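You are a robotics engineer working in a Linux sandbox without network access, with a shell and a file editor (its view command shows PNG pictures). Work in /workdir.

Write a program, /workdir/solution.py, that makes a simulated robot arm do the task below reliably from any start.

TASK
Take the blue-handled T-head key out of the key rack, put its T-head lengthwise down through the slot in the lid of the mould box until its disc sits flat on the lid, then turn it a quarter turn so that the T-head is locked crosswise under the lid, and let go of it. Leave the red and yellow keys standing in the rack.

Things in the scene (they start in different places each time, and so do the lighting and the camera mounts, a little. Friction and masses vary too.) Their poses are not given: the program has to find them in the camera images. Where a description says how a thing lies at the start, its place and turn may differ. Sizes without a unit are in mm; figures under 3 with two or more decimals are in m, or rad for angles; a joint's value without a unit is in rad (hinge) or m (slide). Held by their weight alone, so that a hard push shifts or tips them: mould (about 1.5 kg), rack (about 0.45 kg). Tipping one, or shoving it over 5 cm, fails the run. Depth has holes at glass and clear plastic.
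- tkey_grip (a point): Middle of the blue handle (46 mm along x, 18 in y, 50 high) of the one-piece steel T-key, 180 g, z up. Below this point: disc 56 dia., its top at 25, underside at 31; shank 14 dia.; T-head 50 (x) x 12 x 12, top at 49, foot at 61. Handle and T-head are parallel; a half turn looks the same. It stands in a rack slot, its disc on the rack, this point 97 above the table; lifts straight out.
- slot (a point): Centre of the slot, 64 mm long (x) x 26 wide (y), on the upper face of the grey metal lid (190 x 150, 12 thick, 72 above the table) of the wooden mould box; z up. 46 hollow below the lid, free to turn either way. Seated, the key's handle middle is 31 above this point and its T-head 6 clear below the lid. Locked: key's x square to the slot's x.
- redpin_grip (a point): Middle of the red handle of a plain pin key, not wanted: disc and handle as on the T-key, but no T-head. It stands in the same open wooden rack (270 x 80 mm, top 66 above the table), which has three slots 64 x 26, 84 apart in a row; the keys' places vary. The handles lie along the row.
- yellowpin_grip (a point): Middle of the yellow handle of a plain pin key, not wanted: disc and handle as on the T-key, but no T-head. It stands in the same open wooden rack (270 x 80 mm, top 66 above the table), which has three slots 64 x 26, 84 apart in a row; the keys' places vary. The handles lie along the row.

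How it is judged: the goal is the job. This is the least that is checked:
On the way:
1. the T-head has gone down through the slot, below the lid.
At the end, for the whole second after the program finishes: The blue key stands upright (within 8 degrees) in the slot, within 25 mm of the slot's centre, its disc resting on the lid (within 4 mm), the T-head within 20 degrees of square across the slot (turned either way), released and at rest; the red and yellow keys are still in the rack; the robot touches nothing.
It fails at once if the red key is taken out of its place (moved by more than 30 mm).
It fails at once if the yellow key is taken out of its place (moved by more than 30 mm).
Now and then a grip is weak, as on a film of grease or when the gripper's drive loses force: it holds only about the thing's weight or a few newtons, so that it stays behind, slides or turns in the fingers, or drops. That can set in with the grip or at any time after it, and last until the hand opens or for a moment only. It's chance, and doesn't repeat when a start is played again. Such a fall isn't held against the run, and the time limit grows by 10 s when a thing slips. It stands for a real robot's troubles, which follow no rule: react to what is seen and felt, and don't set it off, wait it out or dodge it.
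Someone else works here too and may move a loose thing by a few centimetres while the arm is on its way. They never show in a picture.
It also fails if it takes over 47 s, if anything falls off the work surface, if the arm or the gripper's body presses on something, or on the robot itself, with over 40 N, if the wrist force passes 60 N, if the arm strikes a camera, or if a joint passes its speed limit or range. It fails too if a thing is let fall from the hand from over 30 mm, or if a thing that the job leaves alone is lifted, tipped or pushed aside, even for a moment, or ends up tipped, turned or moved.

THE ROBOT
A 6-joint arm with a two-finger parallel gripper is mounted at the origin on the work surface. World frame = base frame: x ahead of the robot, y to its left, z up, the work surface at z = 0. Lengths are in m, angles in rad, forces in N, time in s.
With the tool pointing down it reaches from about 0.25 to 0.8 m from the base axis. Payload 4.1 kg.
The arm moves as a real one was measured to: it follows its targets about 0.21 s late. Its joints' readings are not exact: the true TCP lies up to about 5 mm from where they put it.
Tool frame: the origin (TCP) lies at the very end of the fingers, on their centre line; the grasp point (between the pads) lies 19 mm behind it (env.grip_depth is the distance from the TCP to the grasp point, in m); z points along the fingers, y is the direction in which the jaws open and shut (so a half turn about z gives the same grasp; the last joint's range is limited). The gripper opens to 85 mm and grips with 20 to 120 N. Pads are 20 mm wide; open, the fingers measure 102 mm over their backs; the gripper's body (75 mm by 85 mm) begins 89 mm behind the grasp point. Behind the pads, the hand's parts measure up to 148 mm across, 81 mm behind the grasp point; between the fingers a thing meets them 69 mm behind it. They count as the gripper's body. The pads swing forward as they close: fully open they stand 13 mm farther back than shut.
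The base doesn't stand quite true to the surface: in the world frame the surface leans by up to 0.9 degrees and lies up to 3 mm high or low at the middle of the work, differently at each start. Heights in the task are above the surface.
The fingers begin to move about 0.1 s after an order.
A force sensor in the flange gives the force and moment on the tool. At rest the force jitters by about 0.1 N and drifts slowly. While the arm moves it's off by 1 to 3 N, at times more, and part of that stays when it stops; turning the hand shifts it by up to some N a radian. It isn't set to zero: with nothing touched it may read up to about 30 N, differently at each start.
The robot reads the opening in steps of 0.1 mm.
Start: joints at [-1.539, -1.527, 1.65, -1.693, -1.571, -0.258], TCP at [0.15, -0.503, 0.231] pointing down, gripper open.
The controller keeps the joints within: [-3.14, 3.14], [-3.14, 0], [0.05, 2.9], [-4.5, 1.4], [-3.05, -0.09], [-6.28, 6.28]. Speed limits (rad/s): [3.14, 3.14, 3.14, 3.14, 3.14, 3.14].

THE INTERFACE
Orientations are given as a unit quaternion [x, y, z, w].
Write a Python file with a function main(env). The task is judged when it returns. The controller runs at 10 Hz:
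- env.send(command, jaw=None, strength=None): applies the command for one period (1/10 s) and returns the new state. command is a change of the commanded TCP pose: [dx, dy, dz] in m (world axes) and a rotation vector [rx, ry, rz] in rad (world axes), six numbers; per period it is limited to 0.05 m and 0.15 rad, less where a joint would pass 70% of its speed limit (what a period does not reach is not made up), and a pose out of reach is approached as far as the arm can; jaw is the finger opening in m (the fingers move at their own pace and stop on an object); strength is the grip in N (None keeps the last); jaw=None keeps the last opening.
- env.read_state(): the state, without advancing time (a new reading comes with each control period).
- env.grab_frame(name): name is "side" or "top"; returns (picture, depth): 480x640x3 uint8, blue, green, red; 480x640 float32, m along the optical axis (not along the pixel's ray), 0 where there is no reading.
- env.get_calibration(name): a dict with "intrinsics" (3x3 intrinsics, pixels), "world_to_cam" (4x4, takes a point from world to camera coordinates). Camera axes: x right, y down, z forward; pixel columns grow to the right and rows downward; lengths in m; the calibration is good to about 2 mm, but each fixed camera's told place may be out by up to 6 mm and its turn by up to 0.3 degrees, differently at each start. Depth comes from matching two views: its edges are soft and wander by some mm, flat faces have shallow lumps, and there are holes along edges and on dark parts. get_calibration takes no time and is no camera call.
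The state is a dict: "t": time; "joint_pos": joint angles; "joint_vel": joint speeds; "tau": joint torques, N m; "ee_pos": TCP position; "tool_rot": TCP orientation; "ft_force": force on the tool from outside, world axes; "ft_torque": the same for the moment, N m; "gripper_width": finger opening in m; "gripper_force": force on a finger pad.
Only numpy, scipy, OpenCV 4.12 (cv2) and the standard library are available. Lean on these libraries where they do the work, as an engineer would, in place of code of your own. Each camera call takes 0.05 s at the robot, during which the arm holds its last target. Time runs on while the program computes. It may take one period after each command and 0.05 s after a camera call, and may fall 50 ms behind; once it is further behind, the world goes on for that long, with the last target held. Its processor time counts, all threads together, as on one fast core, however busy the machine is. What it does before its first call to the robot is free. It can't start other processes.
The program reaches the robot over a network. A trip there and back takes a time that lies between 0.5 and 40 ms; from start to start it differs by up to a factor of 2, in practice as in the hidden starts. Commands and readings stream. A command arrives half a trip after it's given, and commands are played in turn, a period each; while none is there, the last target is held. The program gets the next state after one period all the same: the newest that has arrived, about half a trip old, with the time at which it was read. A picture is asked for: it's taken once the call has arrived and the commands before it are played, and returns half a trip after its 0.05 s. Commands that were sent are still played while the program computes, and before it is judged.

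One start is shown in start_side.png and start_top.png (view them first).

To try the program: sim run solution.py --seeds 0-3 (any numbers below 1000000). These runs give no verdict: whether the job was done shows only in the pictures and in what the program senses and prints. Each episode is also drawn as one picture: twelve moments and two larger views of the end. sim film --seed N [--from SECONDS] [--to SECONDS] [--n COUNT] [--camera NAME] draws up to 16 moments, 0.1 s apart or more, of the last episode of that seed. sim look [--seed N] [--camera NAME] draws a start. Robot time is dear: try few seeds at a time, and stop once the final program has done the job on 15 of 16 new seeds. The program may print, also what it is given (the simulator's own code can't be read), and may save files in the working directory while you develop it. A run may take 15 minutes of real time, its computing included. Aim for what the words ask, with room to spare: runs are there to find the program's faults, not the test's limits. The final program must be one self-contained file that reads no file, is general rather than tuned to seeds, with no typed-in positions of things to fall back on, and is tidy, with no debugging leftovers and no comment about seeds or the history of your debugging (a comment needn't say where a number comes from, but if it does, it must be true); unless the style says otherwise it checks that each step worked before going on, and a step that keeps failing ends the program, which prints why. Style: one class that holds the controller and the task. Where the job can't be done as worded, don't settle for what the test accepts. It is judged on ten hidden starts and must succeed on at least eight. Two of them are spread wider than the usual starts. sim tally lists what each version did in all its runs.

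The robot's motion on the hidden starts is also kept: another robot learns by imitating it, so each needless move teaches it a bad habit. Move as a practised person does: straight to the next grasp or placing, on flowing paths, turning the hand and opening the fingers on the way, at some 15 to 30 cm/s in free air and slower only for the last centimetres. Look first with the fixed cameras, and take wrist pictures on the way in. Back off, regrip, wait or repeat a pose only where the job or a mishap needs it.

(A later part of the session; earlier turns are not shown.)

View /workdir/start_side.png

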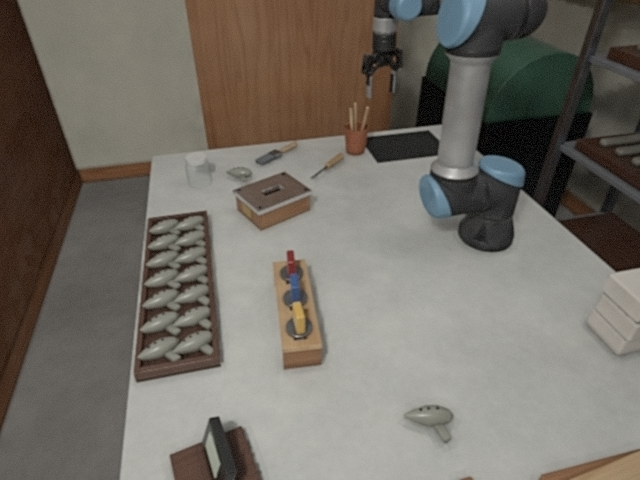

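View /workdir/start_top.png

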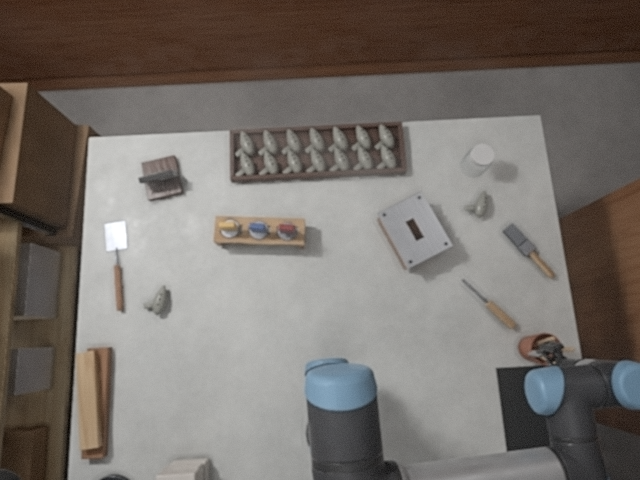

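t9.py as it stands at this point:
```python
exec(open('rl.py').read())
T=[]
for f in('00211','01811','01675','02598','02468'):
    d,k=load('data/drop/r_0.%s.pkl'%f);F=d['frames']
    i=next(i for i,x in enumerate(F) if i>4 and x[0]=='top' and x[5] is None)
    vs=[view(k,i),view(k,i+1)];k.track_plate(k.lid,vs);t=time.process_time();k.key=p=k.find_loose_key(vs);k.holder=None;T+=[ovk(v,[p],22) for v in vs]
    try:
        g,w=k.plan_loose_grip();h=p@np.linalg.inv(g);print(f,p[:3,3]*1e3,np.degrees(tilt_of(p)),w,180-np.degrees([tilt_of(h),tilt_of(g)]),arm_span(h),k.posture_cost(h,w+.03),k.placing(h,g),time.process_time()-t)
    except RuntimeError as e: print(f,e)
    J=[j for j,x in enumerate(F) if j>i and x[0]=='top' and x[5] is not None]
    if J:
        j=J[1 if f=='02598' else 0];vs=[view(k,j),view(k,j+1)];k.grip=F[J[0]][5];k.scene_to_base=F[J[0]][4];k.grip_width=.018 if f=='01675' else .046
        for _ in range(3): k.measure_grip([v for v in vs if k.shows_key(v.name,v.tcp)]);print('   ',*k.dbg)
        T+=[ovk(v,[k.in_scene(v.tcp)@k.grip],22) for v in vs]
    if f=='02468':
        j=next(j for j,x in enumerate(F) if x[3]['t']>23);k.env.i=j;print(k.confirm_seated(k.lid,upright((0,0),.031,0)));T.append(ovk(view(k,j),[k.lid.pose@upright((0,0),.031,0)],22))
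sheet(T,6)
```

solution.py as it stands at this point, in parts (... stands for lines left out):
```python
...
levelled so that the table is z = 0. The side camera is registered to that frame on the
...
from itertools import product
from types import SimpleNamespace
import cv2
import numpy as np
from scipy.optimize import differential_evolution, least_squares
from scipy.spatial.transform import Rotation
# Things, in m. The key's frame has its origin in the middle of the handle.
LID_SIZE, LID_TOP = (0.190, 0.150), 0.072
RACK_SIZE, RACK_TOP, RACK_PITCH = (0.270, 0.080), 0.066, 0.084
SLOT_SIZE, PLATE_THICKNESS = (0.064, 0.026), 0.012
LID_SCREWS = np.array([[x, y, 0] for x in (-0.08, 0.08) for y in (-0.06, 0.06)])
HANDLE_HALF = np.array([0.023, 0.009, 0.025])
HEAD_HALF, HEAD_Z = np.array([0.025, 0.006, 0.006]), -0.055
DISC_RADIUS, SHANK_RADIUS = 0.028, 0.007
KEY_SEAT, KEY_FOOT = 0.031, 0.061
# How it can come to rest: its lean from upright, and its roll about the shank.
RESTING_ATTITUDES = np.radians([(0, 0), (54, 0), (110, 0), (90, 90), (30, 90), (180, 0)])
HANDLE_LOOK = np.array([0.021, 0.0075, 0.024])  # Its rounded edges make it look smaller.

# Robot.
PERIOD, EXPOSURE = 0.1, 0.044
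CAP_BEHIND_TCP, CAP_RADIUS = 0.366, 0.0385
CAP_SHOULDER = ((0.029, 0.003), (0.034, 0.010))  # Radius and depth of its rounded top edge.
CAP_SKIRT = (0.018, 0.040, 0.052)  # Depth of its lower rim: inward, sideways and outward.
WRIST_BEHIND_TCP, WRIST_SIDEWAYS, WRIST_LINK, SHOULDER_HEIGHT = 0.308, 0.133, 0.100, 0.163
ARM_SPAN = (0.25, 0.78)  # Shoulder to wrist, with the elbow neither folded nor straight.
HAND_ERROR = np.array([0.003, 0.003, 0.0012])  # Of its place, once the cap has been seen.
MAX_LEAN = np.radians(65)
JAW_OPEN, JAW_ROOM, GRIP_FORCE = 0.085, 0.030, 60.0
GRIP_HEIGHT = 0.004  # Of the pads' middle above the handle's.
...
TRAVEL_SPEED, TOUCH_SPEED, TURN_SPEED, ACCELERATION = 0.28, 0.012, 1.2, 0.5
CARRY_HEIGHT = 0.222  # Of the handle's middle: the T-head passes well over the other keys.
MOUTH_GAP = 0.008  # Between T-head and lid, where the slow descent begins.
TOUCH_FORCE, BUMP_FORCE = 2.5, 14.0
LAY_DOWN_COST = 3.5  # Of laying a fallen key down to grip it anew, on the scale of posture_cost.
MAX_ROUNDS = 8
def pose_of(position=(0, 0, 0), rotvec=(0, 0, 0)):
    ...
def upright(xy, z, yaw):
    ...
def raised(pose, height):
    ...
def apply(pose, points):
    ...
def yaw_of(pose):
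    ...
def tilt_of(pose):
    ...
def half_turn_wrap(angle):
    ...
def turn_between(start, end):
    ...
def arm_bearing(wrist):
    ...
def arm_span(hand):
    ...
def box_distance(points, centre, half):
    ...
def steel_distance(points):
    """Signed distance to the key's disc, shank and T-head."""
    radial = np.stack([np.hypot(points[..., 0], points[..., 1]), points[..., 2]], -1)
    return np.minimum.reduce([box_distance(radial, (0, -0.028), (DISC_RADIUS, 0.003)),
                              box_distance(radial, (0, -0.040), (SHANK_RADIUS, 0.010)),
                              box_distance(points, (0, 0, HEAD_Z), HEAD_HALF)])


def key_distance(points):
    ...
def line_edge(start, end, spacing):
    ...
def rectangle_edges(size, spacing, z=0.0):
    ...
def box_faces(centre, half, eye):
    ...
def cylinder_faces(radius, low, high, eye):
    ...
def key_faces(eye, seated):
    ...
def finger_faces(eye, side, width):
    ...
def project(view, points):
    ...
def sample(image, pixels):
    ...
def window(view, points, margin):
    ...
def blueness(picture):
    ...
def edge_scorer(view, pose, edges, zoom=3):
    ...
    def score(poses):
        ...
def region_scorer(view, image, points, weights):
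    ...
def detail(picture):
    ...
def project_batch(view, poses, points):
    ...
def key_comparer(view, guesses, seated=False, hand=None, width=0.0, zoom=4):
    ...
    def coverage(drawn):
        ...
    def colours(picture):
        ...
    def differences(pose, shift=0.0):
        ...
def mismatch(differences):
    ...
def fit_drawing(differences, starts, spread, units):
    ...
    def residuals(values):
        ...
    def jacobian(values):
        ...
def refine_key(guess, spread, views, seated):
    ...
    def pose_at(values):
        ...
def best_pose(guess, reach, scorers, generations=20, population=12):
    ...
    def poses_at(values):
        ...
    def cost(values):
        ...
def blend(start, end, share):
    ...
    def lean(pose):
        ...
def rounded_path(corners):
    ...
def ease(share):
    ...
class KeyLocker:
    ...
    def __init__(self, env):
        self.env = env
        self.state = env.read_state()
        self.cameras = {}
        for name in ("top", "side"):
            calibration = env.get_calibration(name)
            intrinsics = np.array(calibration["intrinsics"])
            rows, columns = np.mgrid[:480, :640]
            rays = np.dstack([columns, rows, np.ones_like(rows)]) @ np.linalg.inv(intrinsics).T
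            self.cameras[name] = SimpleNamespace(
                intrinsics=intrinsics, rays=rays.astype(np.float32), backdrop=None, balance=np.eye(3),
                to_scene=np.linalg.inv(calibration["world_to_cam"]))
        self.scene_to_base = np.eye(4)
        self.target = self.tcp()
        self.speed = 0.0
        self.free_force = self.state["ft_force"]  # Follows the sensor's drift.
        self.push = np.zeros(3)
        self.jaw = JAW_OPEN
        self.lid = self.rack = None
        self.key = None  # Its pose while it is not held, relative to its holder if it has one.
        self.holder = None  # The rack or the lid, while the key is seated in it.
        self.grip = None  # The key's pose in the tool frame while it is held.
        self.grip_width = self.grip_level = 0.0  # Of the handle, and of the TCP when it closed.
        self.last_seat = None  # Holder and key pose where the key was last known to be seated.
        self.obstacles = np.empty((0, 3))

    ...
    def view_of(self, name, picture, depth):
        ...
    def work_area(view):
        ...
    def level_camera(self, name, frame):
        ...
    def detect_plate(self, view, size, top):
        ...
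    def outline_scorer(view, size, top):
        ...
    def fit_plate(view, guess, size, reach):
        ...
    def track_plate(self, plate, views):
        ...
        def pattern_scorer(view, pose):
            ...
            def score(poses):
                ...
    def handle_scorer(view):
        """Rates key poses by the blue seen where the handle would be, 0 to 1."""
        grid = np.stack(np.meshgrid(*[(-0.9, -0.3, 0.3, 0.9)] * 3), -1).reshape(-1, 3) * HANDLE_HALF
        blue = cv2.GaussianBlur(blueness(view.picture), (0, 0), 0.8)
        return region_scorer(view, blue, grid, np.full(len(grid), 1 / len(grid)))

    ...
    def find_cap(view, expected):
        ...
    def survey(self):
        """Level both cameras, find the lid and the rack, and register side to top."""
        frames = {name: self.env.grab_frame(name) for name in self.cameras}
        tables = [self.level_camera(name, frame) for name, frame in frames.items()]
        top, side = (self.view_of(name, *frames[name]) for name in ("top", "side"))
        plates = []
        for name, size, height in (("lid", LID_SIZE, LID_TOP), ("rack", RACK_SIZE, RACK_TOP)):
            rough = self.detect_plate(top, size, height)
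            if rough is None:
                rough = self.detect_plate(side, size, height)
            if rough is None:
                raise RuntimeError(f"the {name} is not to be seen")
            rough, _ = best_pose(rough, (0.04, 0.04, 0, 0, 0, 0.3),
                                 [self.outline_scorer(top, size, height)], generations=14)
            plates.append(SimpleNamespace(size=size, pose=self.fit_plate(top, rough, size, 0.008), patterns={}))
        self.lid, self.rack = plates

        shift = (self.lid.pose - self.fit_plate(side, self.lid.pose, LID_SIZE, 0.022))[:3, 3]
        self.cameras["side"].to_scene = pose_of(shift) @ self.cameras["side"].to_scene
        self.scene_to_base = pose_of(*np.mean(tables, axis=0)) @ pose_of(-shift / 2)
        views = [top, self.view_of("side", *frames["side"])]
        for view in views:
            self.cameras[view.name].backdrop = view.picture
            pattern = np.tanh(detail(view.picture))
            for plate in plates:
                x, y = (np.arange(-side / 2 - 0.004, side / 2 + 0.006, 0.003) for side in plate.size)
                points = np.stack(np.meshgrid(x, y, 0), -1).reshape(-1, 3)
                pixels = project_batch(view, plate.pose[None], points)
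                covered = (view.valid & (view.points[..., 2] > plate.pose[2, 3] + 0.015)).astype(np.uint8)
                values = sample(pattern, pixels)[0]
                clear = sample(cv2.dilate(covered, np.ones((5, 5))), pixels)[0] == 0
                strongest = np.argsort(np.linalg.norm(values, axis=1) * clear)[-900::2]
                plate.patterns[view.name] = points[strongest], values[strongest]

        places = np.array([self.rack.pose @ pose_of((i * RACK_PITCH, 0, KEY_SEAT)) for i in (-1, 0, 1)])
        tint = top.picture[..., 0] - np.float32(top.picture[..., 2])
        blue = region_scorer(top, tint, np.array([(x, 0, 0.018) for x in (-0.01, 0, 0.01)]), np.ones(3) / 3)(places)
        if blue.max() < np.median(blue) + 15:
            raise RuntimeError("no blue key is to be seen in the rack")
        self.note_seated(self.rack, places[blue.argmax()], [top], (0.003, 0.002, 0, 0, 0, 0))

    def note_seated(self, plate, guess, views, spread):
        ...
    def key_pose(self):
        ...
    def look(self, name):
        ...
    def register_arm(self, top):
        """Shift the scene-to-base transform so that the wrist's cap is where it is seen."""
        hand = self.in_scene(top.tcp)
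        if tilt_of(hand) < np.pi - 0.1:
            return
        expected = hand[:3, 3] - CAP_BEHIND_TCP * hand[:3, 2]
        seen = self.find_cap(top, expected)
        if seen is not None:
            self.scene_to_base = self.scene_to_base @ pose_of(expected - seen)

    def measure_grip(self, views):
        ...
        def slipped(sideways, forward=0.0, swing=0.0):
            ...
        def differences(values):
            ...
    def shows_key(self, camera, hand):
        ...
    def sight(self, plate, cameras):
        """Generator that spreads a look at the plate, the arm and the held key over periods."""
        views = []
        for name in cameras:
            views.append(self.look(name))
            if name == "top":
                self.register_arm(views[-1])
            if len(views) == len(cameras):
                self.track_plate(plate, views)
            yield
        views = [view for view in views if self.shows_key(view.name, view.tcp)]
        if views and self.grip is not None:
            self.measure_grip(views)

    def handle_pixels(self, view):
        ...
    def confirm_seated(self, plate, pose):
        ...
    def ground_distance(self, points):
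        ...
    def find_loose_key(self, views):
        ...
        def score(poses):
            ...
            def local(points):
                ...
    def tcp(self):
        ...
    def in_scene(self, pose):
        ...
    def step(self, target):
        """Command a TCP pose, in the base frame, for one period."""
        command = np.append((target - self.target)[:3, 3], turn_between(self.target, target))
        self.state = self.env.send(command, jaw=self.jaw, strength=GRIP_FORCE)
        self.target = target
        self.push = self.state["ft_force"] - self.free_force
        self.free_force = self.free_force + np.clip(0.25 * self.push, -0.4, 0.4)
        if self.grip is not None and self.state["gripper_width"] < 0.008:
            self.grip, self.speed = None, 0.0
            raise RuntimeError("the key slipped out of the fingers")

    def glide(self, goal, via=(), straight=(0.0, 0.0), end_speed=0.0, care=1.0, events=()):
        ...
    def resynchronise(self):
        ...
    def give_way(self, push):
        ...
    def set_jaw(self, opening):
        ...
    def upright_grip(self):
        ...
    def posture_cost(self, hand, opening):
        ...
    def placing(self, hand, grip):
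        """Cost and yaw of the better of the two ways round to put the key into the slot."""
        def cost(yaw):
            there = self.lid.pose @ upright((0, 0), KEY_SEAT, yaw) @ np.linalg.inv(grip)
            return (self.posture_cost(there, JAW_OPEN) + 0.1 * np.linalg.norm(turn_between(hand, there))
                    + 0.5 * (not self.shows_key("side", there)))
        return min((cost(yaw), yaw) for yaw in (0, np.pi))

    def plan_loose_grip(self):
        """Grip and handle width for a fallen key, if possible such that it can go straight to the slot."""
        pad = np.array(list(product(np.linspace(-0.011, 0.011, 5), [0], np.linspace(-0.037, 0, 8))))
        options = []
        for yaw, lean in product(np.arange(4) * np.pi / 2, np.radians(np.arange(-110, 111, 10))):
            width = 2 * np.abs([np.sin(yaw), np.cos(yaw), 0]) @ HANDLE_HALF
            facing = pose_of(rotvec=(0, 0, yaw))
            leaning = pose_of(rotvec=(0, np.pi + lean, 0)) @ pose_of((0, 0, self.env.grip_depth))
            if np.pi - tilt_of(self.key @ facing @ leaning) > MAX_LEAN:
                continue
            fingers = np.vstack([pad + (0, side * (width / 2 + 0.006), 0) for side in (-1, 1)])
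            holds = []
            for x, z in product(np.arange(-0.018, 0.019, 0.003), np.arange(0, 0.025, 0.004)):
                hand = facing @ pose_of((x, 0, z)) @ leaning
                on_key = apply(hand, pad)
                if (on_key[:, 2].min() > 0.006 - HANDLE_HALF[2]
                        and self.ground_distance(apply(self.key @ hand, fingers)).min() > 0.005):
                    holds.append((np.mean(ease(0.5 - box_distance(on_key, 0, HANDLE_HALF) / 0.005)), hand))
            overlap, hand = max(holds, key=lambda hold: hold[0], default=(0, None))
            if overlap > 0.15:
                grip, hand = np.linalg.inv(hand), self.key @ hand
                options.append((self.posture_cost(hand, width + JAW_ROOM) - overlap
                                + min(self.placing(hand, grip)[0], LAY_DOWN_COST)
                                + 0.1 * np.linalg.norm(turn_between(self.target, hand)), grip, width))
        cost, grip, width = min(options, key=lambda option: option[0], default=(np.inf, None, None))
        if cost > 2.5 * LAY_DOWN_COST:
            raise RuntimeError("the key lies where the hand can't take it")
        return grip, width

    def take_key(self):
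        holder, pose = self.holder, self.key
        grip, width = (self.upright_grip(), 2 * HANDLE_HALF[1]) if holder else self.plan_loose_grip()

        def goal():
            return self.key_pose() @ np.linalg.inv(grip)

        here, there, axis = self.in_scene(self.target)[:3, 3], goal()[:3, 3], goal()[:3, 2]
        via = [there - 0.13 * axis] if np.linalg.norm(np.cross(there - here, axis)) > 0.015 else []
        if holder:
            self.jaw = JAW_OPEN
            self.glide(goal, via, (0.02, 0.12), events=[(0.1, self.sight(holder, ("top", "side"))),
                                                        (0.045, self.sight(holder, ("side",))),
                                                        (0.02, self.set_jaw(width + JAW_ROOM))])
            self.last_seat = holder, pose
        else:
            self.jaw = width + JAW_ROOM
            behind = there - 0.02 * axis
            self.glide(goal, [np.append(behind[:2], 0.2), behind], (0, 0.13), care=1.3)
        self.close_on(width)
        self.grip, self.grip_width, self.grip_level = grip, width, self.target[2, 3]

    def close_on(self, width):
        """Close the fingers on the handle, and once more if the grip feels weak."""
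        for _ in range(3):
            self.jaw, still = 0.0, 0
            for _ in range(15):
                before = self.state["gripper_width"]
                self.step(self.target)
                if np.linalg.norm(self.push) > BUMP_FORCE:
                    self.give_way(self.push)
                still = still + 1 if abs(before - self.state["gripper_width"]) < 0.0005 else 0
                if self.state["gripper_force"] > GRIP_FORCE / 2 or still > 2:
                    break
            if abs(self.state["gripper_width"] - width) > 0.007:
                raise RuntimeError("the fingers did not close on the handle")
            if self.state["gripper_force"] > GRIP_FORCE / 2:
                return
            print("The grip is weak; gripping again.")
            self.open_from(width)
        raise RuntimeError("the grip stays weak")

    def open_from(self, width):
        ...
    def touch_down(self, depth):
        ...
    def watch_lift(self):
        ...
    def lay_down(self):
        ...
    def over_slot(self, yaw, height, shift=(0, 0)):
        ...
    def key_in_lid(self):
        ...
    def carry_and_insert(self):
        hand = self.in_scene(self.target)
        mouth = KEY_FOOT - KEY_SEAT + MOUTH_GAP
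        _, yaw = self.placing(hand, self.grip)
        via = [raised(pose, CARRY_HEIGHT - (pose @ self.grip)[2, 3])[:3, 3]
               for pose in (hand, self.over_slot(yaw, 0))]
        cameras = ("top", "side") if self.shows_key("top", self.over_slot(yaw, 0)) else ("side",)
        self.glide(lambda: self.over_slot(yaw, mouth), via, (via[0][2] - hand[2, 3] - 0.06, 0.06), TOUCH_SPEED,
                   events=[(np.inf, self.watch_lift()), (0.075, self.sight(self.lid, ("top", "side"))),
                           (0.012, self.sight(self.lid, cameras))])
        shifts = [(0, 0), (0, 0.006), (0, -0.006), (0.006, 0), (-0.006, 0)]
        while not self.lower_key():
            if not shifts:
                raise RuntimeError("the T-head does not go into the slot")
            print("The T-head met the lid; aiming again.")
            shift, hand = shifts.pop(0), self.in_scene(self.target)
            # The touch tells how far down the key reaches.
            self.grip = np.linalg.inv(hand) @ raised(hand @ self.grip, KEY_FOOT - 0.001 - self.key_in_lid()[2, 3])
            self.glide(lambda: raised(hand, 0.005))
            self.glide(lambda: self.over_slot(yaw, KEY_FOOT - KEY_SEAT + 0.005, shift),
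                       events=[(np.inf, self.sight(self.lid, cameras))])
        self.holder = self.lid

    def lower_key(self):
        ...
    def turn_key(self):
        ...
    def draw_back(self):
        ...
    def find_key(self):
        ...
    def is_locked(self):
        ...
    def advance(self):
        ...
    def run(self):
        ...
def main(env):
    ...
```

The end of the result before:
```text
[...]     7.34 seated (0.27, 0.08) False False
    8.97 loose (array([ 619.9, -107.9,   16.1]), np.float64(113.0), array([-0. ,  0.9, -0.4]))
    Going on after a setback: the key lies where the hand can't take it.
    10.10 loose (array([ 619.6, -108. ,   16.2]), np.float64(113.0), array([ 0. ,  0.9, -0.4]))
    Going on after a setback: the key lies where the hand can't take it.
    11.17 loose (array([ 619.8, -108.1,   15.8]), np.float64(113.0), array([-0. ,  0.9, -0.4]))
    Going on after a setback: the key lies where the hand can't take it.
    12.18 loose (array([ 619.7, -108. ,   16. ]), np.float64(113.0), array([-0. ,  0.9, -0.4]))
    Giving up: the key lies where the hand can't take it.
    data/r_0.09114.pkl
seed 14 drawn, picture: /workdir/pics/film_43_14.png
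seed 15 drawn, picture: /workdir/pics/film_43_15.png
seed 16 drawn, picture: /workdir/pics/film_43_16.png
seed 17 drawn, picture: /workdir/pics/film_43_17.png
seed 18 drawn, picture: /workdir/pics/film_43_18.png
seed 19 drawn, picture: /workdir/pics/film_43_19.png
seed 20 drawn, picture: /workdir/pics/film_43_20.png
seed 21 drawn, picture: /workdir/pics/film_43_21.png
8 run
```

```bash
cd /workdir; cat > t9.py <<'E'
exec(open('rl.py').read())
T=[]
for f in('01811','09114','02598','00211'):
    d,k=load(f);F=d['frames']
    i=[i for i,x in enumerate(F) if i>4 and x[0]=='top' and x[5] is None][f=='00211']
    vs=[view(k,i),view(k,i+1)];k.track_plate(k.lid,vs);k.key=p=k.find_loose_key(vs);k.holder=None;T+=[ovk(v,[p],36,5) for v in vs]
J=[j for j,x in enumerate(F) if j>i and x[0]=='top' and x[5] is not None]
for j in J[1:5]:
    vs=[view(k,j),view(k,j+1)];print(F[j][3]['t']);k.grip,k.scene_to_base=F[j+2][5],F[j+2][4]
    if j==J[1]: k.grip,k.scene_to_base=F[j][5],F[j][4]
    T+=[ovk(v,[k.in_scene(v.tcp)@k.grip],30,6) for v in vs]
sheet(T,4);log(d,22,25)
E
python3 t9.py
```

View /workdir/a.png

```text
21.775
23.4833
25.1417
25.975
22.04 [ 0.  -0.  -3.5] [ 475.2 -313.3  138.7] [-1.1  0.7 -0.6] [  90.4 -144.2   15.2] 0.0 15.5 66.7
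22.23 [-0.2 -0.1 -2.7] [ 475.  -313.5  134.2] [-0.7  0.9 -0.7] [  89.6 -143.8   16.2] 0.0 15.5 66.7
22.32 [-0.2 -0.1 -0.5] [ 475.  -313.5  132.3] [-0.1  0.3 -0.4] [  90.2 -145.4   16.4] 0.0 15.5 66.7
22.43 [ 0.   0.  -1.2] [ 474.8 -313.6  130.7] [-0.8  0.9 -0.9] [  90.2 -144.6   16.3] 0.0 15.5 66.7
22.52 [ 0.   0.  -1.2] [ 474.7 -313.7  129.5] [-0.4  0.6 -0.5] [  89.4 -143.6   15.5] 0.0 15.5 66.7
22.62 [ 0.   0.  -1.2] [ 474.7 -313.7  128.4] [-0.3  0.5 -0.9] [  89.6 -144.1   16.4] 0.0 15.5 66.7
22.73 [ 0.   0.  -1.2] [ 474.7 -313.7  127.2] [ 0.   0.6 -0.9] [  89.3 -144.4   17.3] 0.0 15.5 66.7
22.82 [ 0.   0.  -1.2] [ 474.7 -313.7  126. ] [ 0.   0.8 -0.3] [  89.3 -144.7   17.5] 0.0 15.5 66.7
22.93 [ 0.   0.  -1.2] [ 474.7 -313.7  124.8] [-0.5  0.7 -0.7] [  89.1 -143.6   15.7] 0.0 15.5 66.7
23.02 [ 0.   0.  -1.2] [ 474.8 -313.8  124.1] [ 1.7  3.6 10.6] [ 25.6  39.4 -20.6] 0.0 15.5 67.9
23.12 [ 0.1 -0.1  4.9] [ 475.  -313.9  123.8] [ 2.3  5.4 16.4] [ -5.3 147.  -47.3] 0.0 15.5 68.5
23.23 [ 0.   0.  -1.5] [ 474.8 -313.8  124.3] [-1.7  0.8  3.5] [ 38.9 -30.9   3.5] 0.0 15.5 67.0
23.32 [-0.   0.   3.1] [ 474.8 -313.8  124.6] [-0.7  0.1  0.4] [  72.  -119.6   18.6] 0.0 15.5 66.8
23.43 [-0.   0.   1.9] [ 474.7 -313.7  125.7] [-0.8  0.4 -1.1] [  89.9 -144.1   15.5] 0.0 15.5 66.7
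23.58 [-0.3 -0.   0.7] [ 474.8 -313.8  128.2] [ 0.   0.5 -1. ] [  89.8 -143.    15.7] 0.0 15.5 66.7
23.74 [0. 0. 0.] [ 474.6 -313.7  129.6] [-0.3  0.5 -1.6] [  90.5 -141.7   16.1] 0.0 15.5 66.7
23.98 [-0.8 -2.3 -2.4] [ 474.5 -313.8  130. ] [-0.8  0.4 -1.5] [  90.9 -142.2   14.2] 0.0 15.5 66.7
24.07 [-0.8 -2.2 -2.3] [ 474.2 -314.7  129.2] [-0.2  1.2 -1.1] [  91.  -141.8   16.2] 0.0 15.5 66.7
24.18 [-0.5 -1.4 -1.5] [ 473.6 -316.3  127.6] [-0.8  2.3  2.9] [ 68.1 -62.6  -1.9] 0.0 15.5 67.1
24.27 [-0.2 -0.7 -0.7] [ 473.2 -318.3  126.9] [ 0.2  5.1 20. ] [-38.6 225.3 -51.8] 0.0 15.5 68.5
24.38 [1.1 2.6 5.5] [ 473.  -319.6  126.9] [-0.3  5.6 26.4] [-92.8 327.1 -58.3] 0.0 15.5 69.1
24.48 [-0.  -0.3 -1.5] [ 473.1 -319.4  127.4] [0.3 0.4 8.8] [-34.3   6.9  39.1] 0.0 15.5 67.5
24.57 [-0.  0.  5.] [ 473.2 -318.8  127.8] [-0.4  0.1  2.3] [ 33.8 -85.4  30.7] 0.0 15.5 67.0
24.68 [-0.1  0.1 10. ] [ 473.  -318.2  129.4] [-0.7  0.1 -1.8] [  94.2 -149.1   15.8] 0.0 15.5 66.7
24.77 [-0.1  0.1 15. ] [ 473.  -318.1  134.9] [-0.7  1.3 -2.6] [  94.9 -148.7   16.7] 0.0 15.5 66.7
24.88 [-0.2  0.1 20. ] [ 473.1 -318.   144.9] [-0.5  0.4 -1.4] [  93.9 -150.    16.6] 0.0 15.5 66.7
24.98 [-0.4 -0.3 23.6] [ 473.1 -318.   159.7] [ 0.2  1.5 -1.9] [  95.6 -148.6   15.3] 0.0 15.5 66.7
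```

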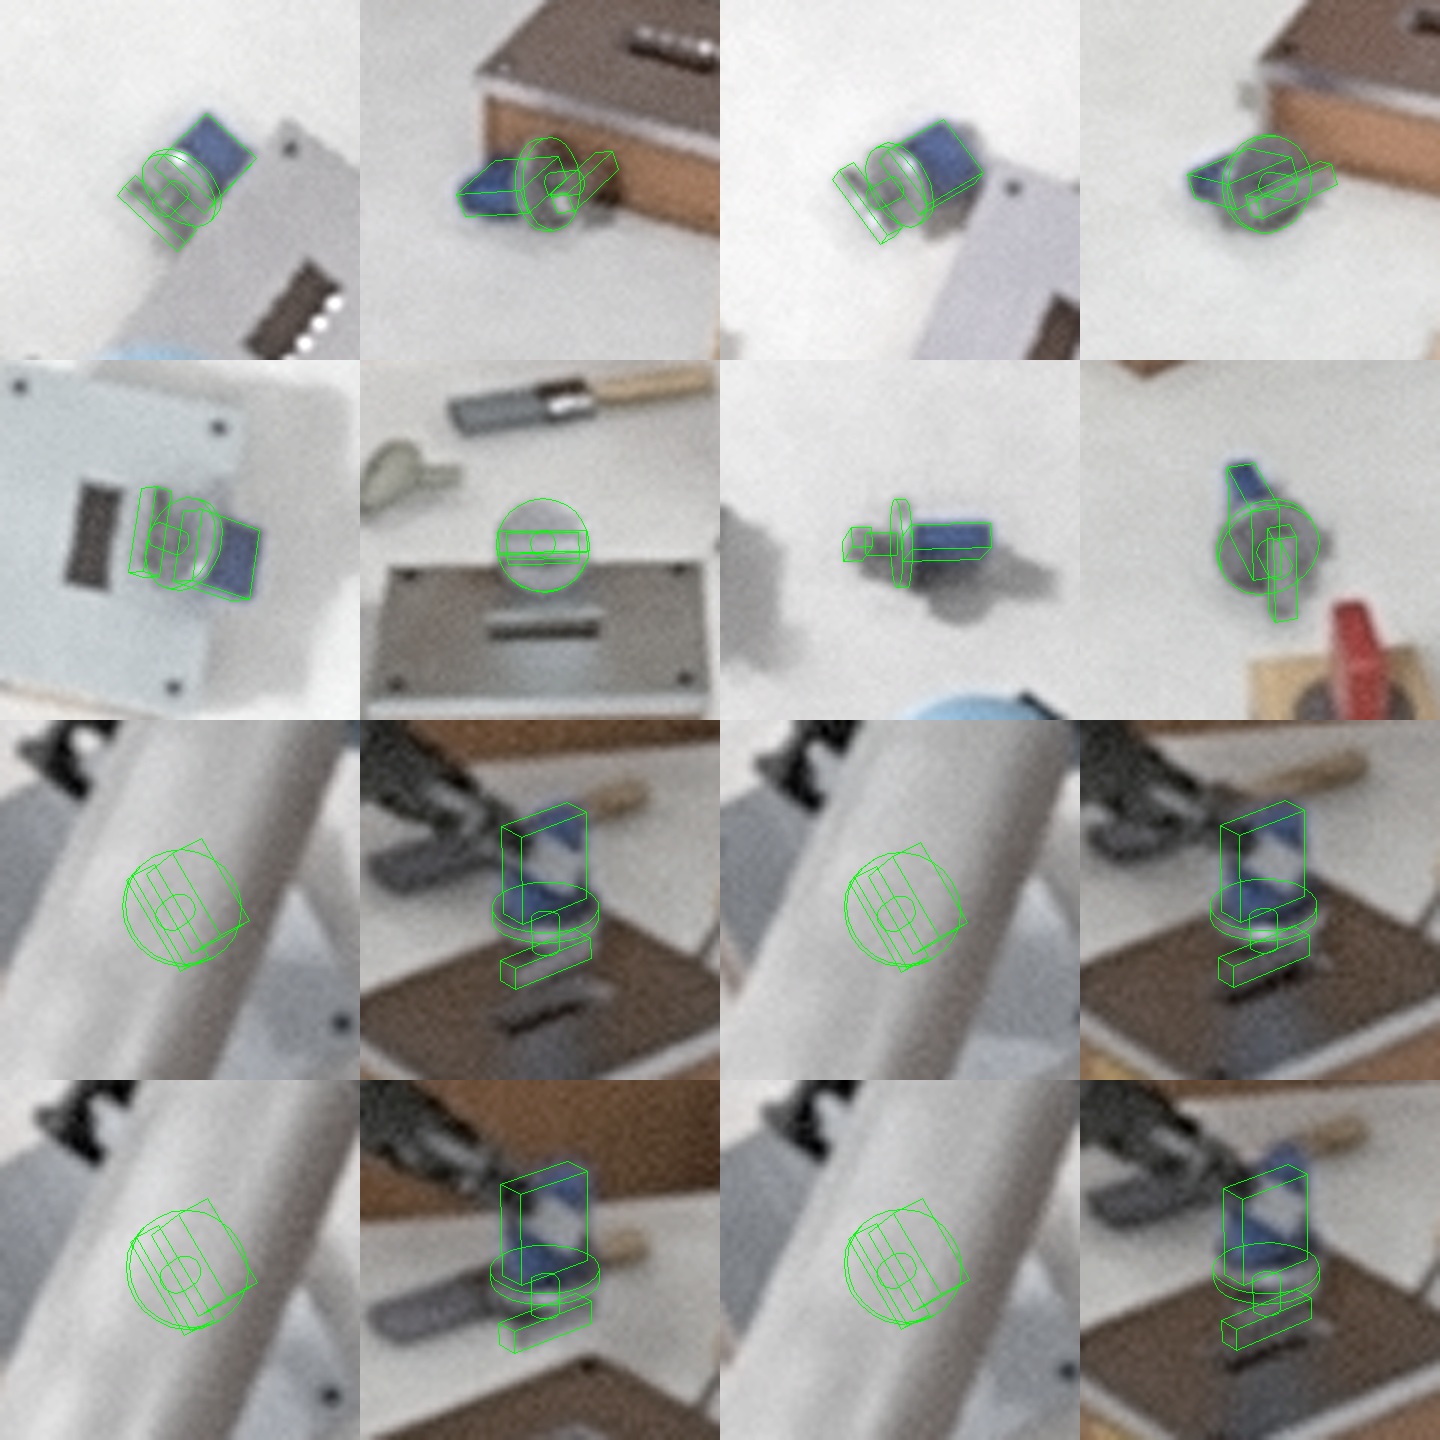

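```bash
cd /workdir; python3 - <<'E'
exec(open('ed.py').read())
cut("    def plan_loose_grip","    def take_key",'''    def loose_holds(self):
        """Ways to hold the fallen key: hand pose in its frame, width, and how secure, 0 to 1."""
        pad = np.array(list(product(np.linspace(-0.011, 0.011, 5), [0], np.linspace(-0.037, 0, 8))))
        for yaw, lean in product(np.arange(4) * np.pi / 2, np.radians(np.arange(-110, 111, 10))):
            width = 2 * np.abs([np.sin(yaw), np.cos(yaw), 0]) @ HANDLE_HALF
            facing = pose_of(rotvec=(0, 0, yaw))
            leaning = pose_of(rotvec=(0, np.pi + lean, 0)) @ pose_of((0, 0, self.env.grip_depth))
            if np.pi - tilt_of(self.key @ facing @ leaning) > MAX_LEAN:
                continue
            fingers = np.vstack([pad + (0, side * (width / 2 + 0.006), 0) for side in (-1, 1)])
            holds = []
            for x, z in product(np.arange(-0.018, 0.019, 0.003), np.arange(0, 0.025, 0.004)):
                hand = facing @ leaning
                hand[:3, 3] += facing[:3, :3] @ (x, 0, z)
                on_key = apply(hand, pad)
                overlap = np.mean(ease(0.5 - box_distance(on_key, 0, HANDLE_HALF) / 0.005))
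                if (overlap > 0.25 and on_key[:, 2].min() > 0.006 - HANDLE_HALF[2]
                        and self.ground_distance(apply(self.key @ hand, fingers)).min() > 0.005):
                    holds.append((hand, width, overlap))
            if holds:
                yield max(holds, key=lambda hold: hold[2])
        # Next to a wall there may be room only to pinch the rim of the disc.
        for bearing, side in product(np.radians([60, 75, 90, 105, 120, -60, -75, -90, -105, -120]), (-1, 1)):
            yield (pose_of(rotvec=(0, 0, bearing)) @ pose_of((0.016, 0, DISC_Z), (0, -np.pi / 2, 0))
                   @ pose_of(rotvec=(0, 0, side * np.pi / 2)), 2 * DISC_HALF, 0.25 * np.sin(bearing) ** 8)

    def plan_loose_grip(self):
        """Grip and width for a fallen key, if possible such that it can go straight to the slot."""
        options = []
        for hold, width, security in self.loose_holds():
            grip, hand = np.linalg.inv(hold), self.key @ hold
            options.append((self.posture_cost(hand, width + JAW_ROOM) - security
                            + min(self.placing(hand, grip)[0], LAY_DOWN_COST)
                            + 0.1 * np.linalg.norm(turn_between(self.target, hand)), grip, width))
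        cost, grip, width = min(options, key=lambda option: option[0])
        if cost > 2.5 * LAY_DOWN_COST:
            raise RuntimeError("the key lies where the hand can't take it")
        return grip, width

''')
rep("DISC_RADIUS, SHANK_RADIUS = 0.028, 0.007","DISC_RADIUS, DISC_HALF, DISC_Z, SHANK_RADIUS = 0.028, 0.003, -0.028, 0.007")
rep("(0, -0.028), (DISC_RADIUS, 0.003)","(0, DISC_Z), (DISC_RADIUS, DISC_HALF)")
rep('self.state["gripper_width"] < 0.008:','self.state["gripper_width"] < 0.6 * self.grip_width - 0.0025:')
rep("abs(self.state[\"gripper_width\"] - width) > 0.007:","not 0.9 * width - 0.004 < self.state[\"gripper_width\"] < width + 0.007:")
rep("the fingers did not close on the handle","the fingers did not close on the key")
rep("Close the fingers on the handle, and once more","Close the fingers on the key, and again")
rep("            self.scene_to_base = self.scene_to_base @ pose_of(expected - seen)\n","            self.scene_to_base = self.registered = self.scene_to_base @ pose_of(expected - seen)\n")
rep("self.scene_to_base = pose_of(*np.mean","self.scene_to_base = self.registered = pose_of(*np.mean")
rep("        self.scene_to_base = np.eye(4)\n","        self.scene_to_base = np.eye(4)\n        self.registered = np.eye(4)  # The same, without the corrections made for one grip.\n")
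rep("        holder, pose = self.holder, self.key\n","        self.scene_to_base = self.registered\n        holder, pose = self.holder, self.key\n")
rep('''        views = [view for view in views if self.shows_key(view.name, view.tcp)]
        if views and self.grip is not None:
            self.measure_grip(views)
''','''        views = [view for view in views if self.grip is not None and self.sees_held_key(view)]
        if views:
            self.measure_grip(views)

    def sees_held_key(self, view):
        key = self.in_scene(view.tcp) @ self.grip
        seen = sample(view.points, project_batch(view, key[None], HANDLE_POINTS))[0]
        in_front = np.linalg.norm(key[:3, 3] - view.eye) - np.linalg.norm(seen - view.eye, axis=1)
        return self.shows_key(view.name, view.tcp) and np.mean(in_front < 0.07) > 0.3
''')
rep('''        grid = np.stack(np.meshgrid(*[(-0.9, -0.3, 0.3, 0.9)] * 3), -1).reshape(-1, 3) * HANDLE_HALF
''','')
rep("blue, grid, np.full(len(grid), 1 / len(grid)))","blue, HANDLE_POINTS, np.full(len(HANDLE_POINTS), 1 / len(HANDLE_POINTS)))")
rep("HANDLE_LOOK =","HANDLE_POINTS = np.array(list(product((-0.9, -0.3, 0.3, 0.9), repeat=3))) * HANDLE_HALF\nHANDLE_LOOK =")
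rep('''        seen = sample(view.points, project_batch(view, key[None], HANDLE_POINTS))[0]
        in_front = np.linalg.norm(key[:3, 3] - view.eye) - np.linalg.norm(seen - view.eye, axis=1)
        return self.shows_key(view.name, view.tcp) and np.mean(in_front < 0.07) > 0.3
''','''        in_front = np.float32(view.valid & (view.points[..., 2] > key[2, 3] + 0.07))
        hidden = sample(in_front, project_batch(view, key[None], HANDLE_POINTS)).mean()
        return self.shows_key(view.name, view.tcp) and hidden < 0.25
''')
rep("self.over_slot(yaw, KEY_FOOT - KEY_SEAT + 0.005, shift)","self.over_slot(yaw, mouth, shift)")
rep("raised(hand, 0.005))","raised(hand, MOUTH_GAP))")
save()
E
(cat solution.py; sed -e '/#EXTRA/r drop.txt' -e '/#EXTRA/r drop2.txt' rec.txt) > dev.py; sim run dev.py --seeds 14,15,17,21,22,23 | grep -v "cap \[.\?0\. "
```

```text
seed 14: ran (41.95 s, 1.67 s of it while the program computed)
  peaks (forces smoothed over 0.04 s; joint_speed as a share of its limit): {'wrist_N': 20.36, 'joint_speed': 0.44}
  printed:
    3.67 cap [ 4.5 -2.7 -2.9]
    5.21 drop at 0.11
    Going on after a setback: the key slipped out of the fingers.
    7.27 seated (0.27, 0.08) False False
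    8.88 loose (array([604.3, 107.6,  15.2]), np.float64(111.0), array([ 0.1,  0.9, -0.4]))
    8.88 plan 0.046 [-0.  -5.7  6.4] [  4.3 110. ] [-0.   0.1 -1. ] 0.005575733160782791 (np.float64(72.14185320722164), 0)
    12.99 lay down
    17.39 laid
    Going on after a setback: the key is not yet locked.
    20.62 loose (array([572.7,  -3.4,  15.3]), np.float64(111.0), array([ 0. ,  0.9, -0.4]))
    20.62 plan 0.046 [-0.  -2.4 -8.1] [61.2 50. ] [-0.5 -0.7 -0.5] 1.1422894290295018 (np.float64(0.9761245805124148), 3.141592653589793)
    28.43 grip 2 [ 7.1  0.  -6.1 -1.4] [  8.4  -1.9  -4.2  -1.1   3.4 -25.2] 0.92
    29.27 grip 2 [-0.3  1.3  1.6  1.6] [-0.3  1.3  1.6  1.6  0.   0. ] 1.0
    32.14 lower True [-0.1  0.5 32.9]
    33.31 seated (0.19, 0.15) True [   0.6    0.3   31.    -0.    -0.  -180. ]
    Going on after a setback: the key is not yet locked.
    40.56 seated (0.19, 0.15) True [ 7.1  6.4 31.   0.   0.  90. ]
    The blue key is locked in the lid.
    data/r_0.00211.pkl
seed 15: ran (43.33 s, 1.72 s of it while the program computed)
  peaks (forces smoothed over 0.04 s; joint_speed as a share of its limit): {'wrist_N': 20.05, 'joint_speed': 0.52}
  printed:
    3.17 cap [ 3.  -3.6 -1.8]
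    4.71 drop at 0.13
    Going on after a setback: the key slipped out of the fingers.
    6.78 seated (0.27, 0.08) False False
    8.20 loose (array([ 539.6, -148.3,   16.3]), np.float64(113.0), array([ 0.1,  0.9, -0.4]))
    8.20 plan 0.006 [  0.  16. -28.] [22.9 90. ] [-0.3  0.3 -0.9] 0.15953664625828598 (np.float64(14.793794880782254), 0)
    12.49 lay down
    18.09 laid
    Going on after a setback: the key is not yet locked.
    21.12 loose (array([569.3, -61.4,  12.9]), np.float64(108.0), array([ 0.1,  0.9, -0.3]))
    21.12 plan 0.046 [ 0.   1.7 -9.4] [48.6 60. ] [-0.5 -0.6 -0.7] 0.7183042811647918 (np.float64(1.2857601783279848), 0)
    29.28 grip 2 [ 1.2 -1.   0.2  1.6] [ 2.2 -0.6 -1.3  0.8 -2.6 84.8] 0.96
    30.27 grip 2 [-1.7 -3.1 -0.8  1. ] [-1.6 -3.  -0.5  1.1 -0.2 37.5] 0.98
    33.45 lower True [-0.8  0.7 31.7]
    34.71 seated (0.19, 0.15) True [ 0.5  1.2 31.   0.   0.  -0. ]
    Going on after a setback: the key is not yet locked.
    41.97 seated (0.19, 0.15) True [-0.7 -0.2 31.   0.   0.  90. ]
    The blue key is locked in the lid.
    data/r_0.01811.pkl
seed 17: ran (33.77 s, 1.16 s of it while the program computed)
  peaks (forces smoothed over 0.04 s; joint_speed as a share of its limit): {'wrist_N': 16.31, 'joint_speed': 0.46}
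  printed:
    3.08 cap [ 6.1 -6.3 -5.2]
    4.61 drop at 0.76
    6.78 cap [-2.3 -4.3  1.5]
    The key has shifted in the fingers; allowing for it.
    7.03 grip 1 [-0.8 -6.2 -0.8] [-2.  -9.1  0.9 40.2  7.2] 0.34
    Going on after a setback: the key slipped out of the fingers.
    7.70 seated (0.27, 0.08) False False
    9.72 loose (array([ 538.6, -260.9,   84.3]), np.float64(118.0), array([ 0. ,  0.9, -0.5]))
    9.72 plan 0.046 [-0.  -1.3 -9.4] [58.4 60. ] [ 0.1  0.8 -0.5] 1.1344654829254228 (np.float64(1.4094535199066491), 0)
    19.00 grip 2 [ 2.6 -4.  -4.3 -4.4] [ 2.3 -6.   0.5 -8.2  5.4 80.3] 0.83
    20.63 grip 2 [ 0.4  0.1  0.6 -0.2] [ 0.3 -0.1  1.  -0.5  0.7 40.1] 0.96
    23.76 lower True [-0.2  0.1 31.2]
    25.02 seated (0.19, 0.15) True [ 0.6 -2.7 31.   0.   0.   0. ]
    Going on after a setback: the key is not yet locked.
    32.38 seated (0.19, 0.15) True [ -1.6  -2.9  31.   -0.   -0.  -90. ]
    The blue key is locked in the lid.
    data/r_0.02598.pkl
seed 21: stopped at 22.73 s: the arm or the gripper's body pressed on something with over 40 N (22.73 s, 1.3 s of it while the program computed)
  peaks (forces smoothed over 0.04 s; joint_speed as a share of its limit): {'wrist_N': 48.81, 'joint_speed': 0.48}
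  printed:
    3.28 cap [ 3.  -3.2  0. ]
    4.82 drop at 0.45
    Going on after a setback: the key slipped out of the fingers.
    7.38 seated (0.27, 0.08) False False
    9.01 loose (array([640.1, -73.8,  16.4]), np.float64(112.0), array([ 0. ,  0.9, -0.4]))
    9.01 plan 0.006 [  0.  16. -28.] [22.3 90. ] [-0.3  0.2 -0.9] 0.15085610647100428 (np.float64(14.149300127192392), 0)
    13.57 lay down
    18.48 laid
    Going on after a setback: the key is not yet locked.
    20.60 loose (array([ 93.7, 176.5, 155.4]), np.float64(110.0), array([ 0.9,  0.2, -0.3]))
    20.60 plan 0.006 [  8.   13.9 -28. ] [49.6 90. ] [ 0.2  0.7 -0.6] 0.7498123187853992 (np.float64(17.808348229448633), 0)
    data/r_0.09114.pkl
seed 22: ran (35.97 s, 2.53 s of it while the program computed)
  peaks (forces smoothed over 0.04 s; joint_speed as a share of its limit): {'wrist_N': 9.7, 'joint_speed': 0.52}
  printed:
    2.99 cap [ 5.2 -1.5 -3.7]
    4.52 drop at 0.23
    Going on after a setback: the key slipped out of the fingers.
    6.68 seated (0.27, 0.08) False False
    8.52 loose (array([559.7, -80.2,  36.8]), np.float64(119.0), array([-0.2,  0.8, -0.5]))
    8.52 plan 0.006 [ -4.1  15.5 -28. ] [29.4 90. ] [ 0.4 -0.3 -0.9] 0.26376084628843627 (np.float64(25.368677314790947), 3.141592653589793)
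    Going on after a setback: the fingers did not close on the key.
    15.73 loose (array([562.2, -79.3,  39.1]), np.float64(123.0), array([-0.2,  0.8, -0.5]))
    15.73 plan 0.006 [  0.  16. -28.] [34.8 90. ] [ 0.5 -0.2 -0.8] 0.36979318942873407 (np.float64(30.081618050346385), 3.141592653589793)
    Going on after a setback: the fingers did not close on the key.
    22.95 loose (array([560.8, -81.4,  35.6]), np.float64(123.0), array([-0.2,  0.8, -0.5]))
    22.95 plan 0.006 [  0.  16. -28.] [34.9 90. ] [ 0.5 -0.2 -0.8] 0.3707594094455344 (np.float64(38.727361670873464), 3.141592653589793)
    Going on after a setback: the fingers did not close on the key.
    30.27 loose (array([560.2, -79.5,  36.6]), np.float64(120.0), array([-0.2,  0.9, -0.5]))
    30.27 plan 0.006 [  0.  16. -28.] [31.3 90. ] [ 0.5 -0.2 -0.9] 0.2989585649136075 (np.float64(36.66487054138813), 3.141592653589793)
    Giving up: the fingers did not close on the key.
    data/r_0.00432.pkl
seed 23: ran (42.87 s, 1.61 s of it while the program computed)
  peaks (forces smoothed over 0.04 s; joint_speed as a share of its limit): {'wrist_N': 26.23, 'joint_speed': 0.45}; upsets: ['mould was moved 27 mm at 5.9 s']
  printed:
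    2.98 cap [ 0.7  0.5 -1.8]
    4.51 drop at 0.1
    Going on after a setback: the key slipped out of the fingers.
    6.58 seated (0.27, 0.08) False False
    8.40 moved (0.19, 0.15) [ -9.4 -25.3   0.1]
    8.40 loose (array([ 481.2, -160.1,   16.1]), np.float64(113.0), array([ 0. ,  0.9, -0.4]))
    8.40 plan 0.006 [  0.  16. -28.] [22.9 90. ] [ 0.   0.4 -0.9] 0.16001470781436858 (np.float64(14.272378752903046), 0)
    12.12 lay down
    15.93 laid
    Going on after a setback: the key is not yet locked.
    18.35 loose False
    20.24 loose (array([ 392.4, -123.7,   16.3]), np.float64(113.0), array([ 0.1,  0.9, -0.4]))
    20.24 plan 0.046 [-0.  -4.3 -9.4] [52.9 60. ] [ 0.   0.8 -0.6] 0.8513660112558131 (np.float64(1.375787544490585), 0)
    28.91 grip 2 [ 1.  -3.2 -3.5 -0.7] [ 1.  -3.2 -3.5 -0.7  0.  -0. ] 1.0
    29.87 grip 2 [ 0.2 -0.7 -1.6  0.8] [-0.  -0.8 -0.5 -0.7  0.8  0.5] 0.98
    32.88 lower True [-0.1 -0.3 31.6]
    34.14 seated (0.19, 0.15) True [ 0.5 -2.  31.   0.   0.   0. ]
    Going on after a setback: the key is not yet locked.
    41.50 seated (0.19, 0.15) True [ -1.3  -4.   31.   -0.   -0.  -90. ]
    The blue key is locked in the lid.
    data/r_0.02721.pkl
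seed 14 drawn, picture: /workdir/pics/film_49_14.png
seed 15 drawn, picture: /workdir/pics/film_49_15.png
seed 17 drawn, picture: /workdir/pics/film_49_17.png
seed 21 drawn, picture: /workdir/pics/film_49_21.png
seed 22 drawn, picture: /workdir/pics/film_49_22.png
seed 23 drawn, picture: /workdir/pics/film_49_23.png
6 run
```

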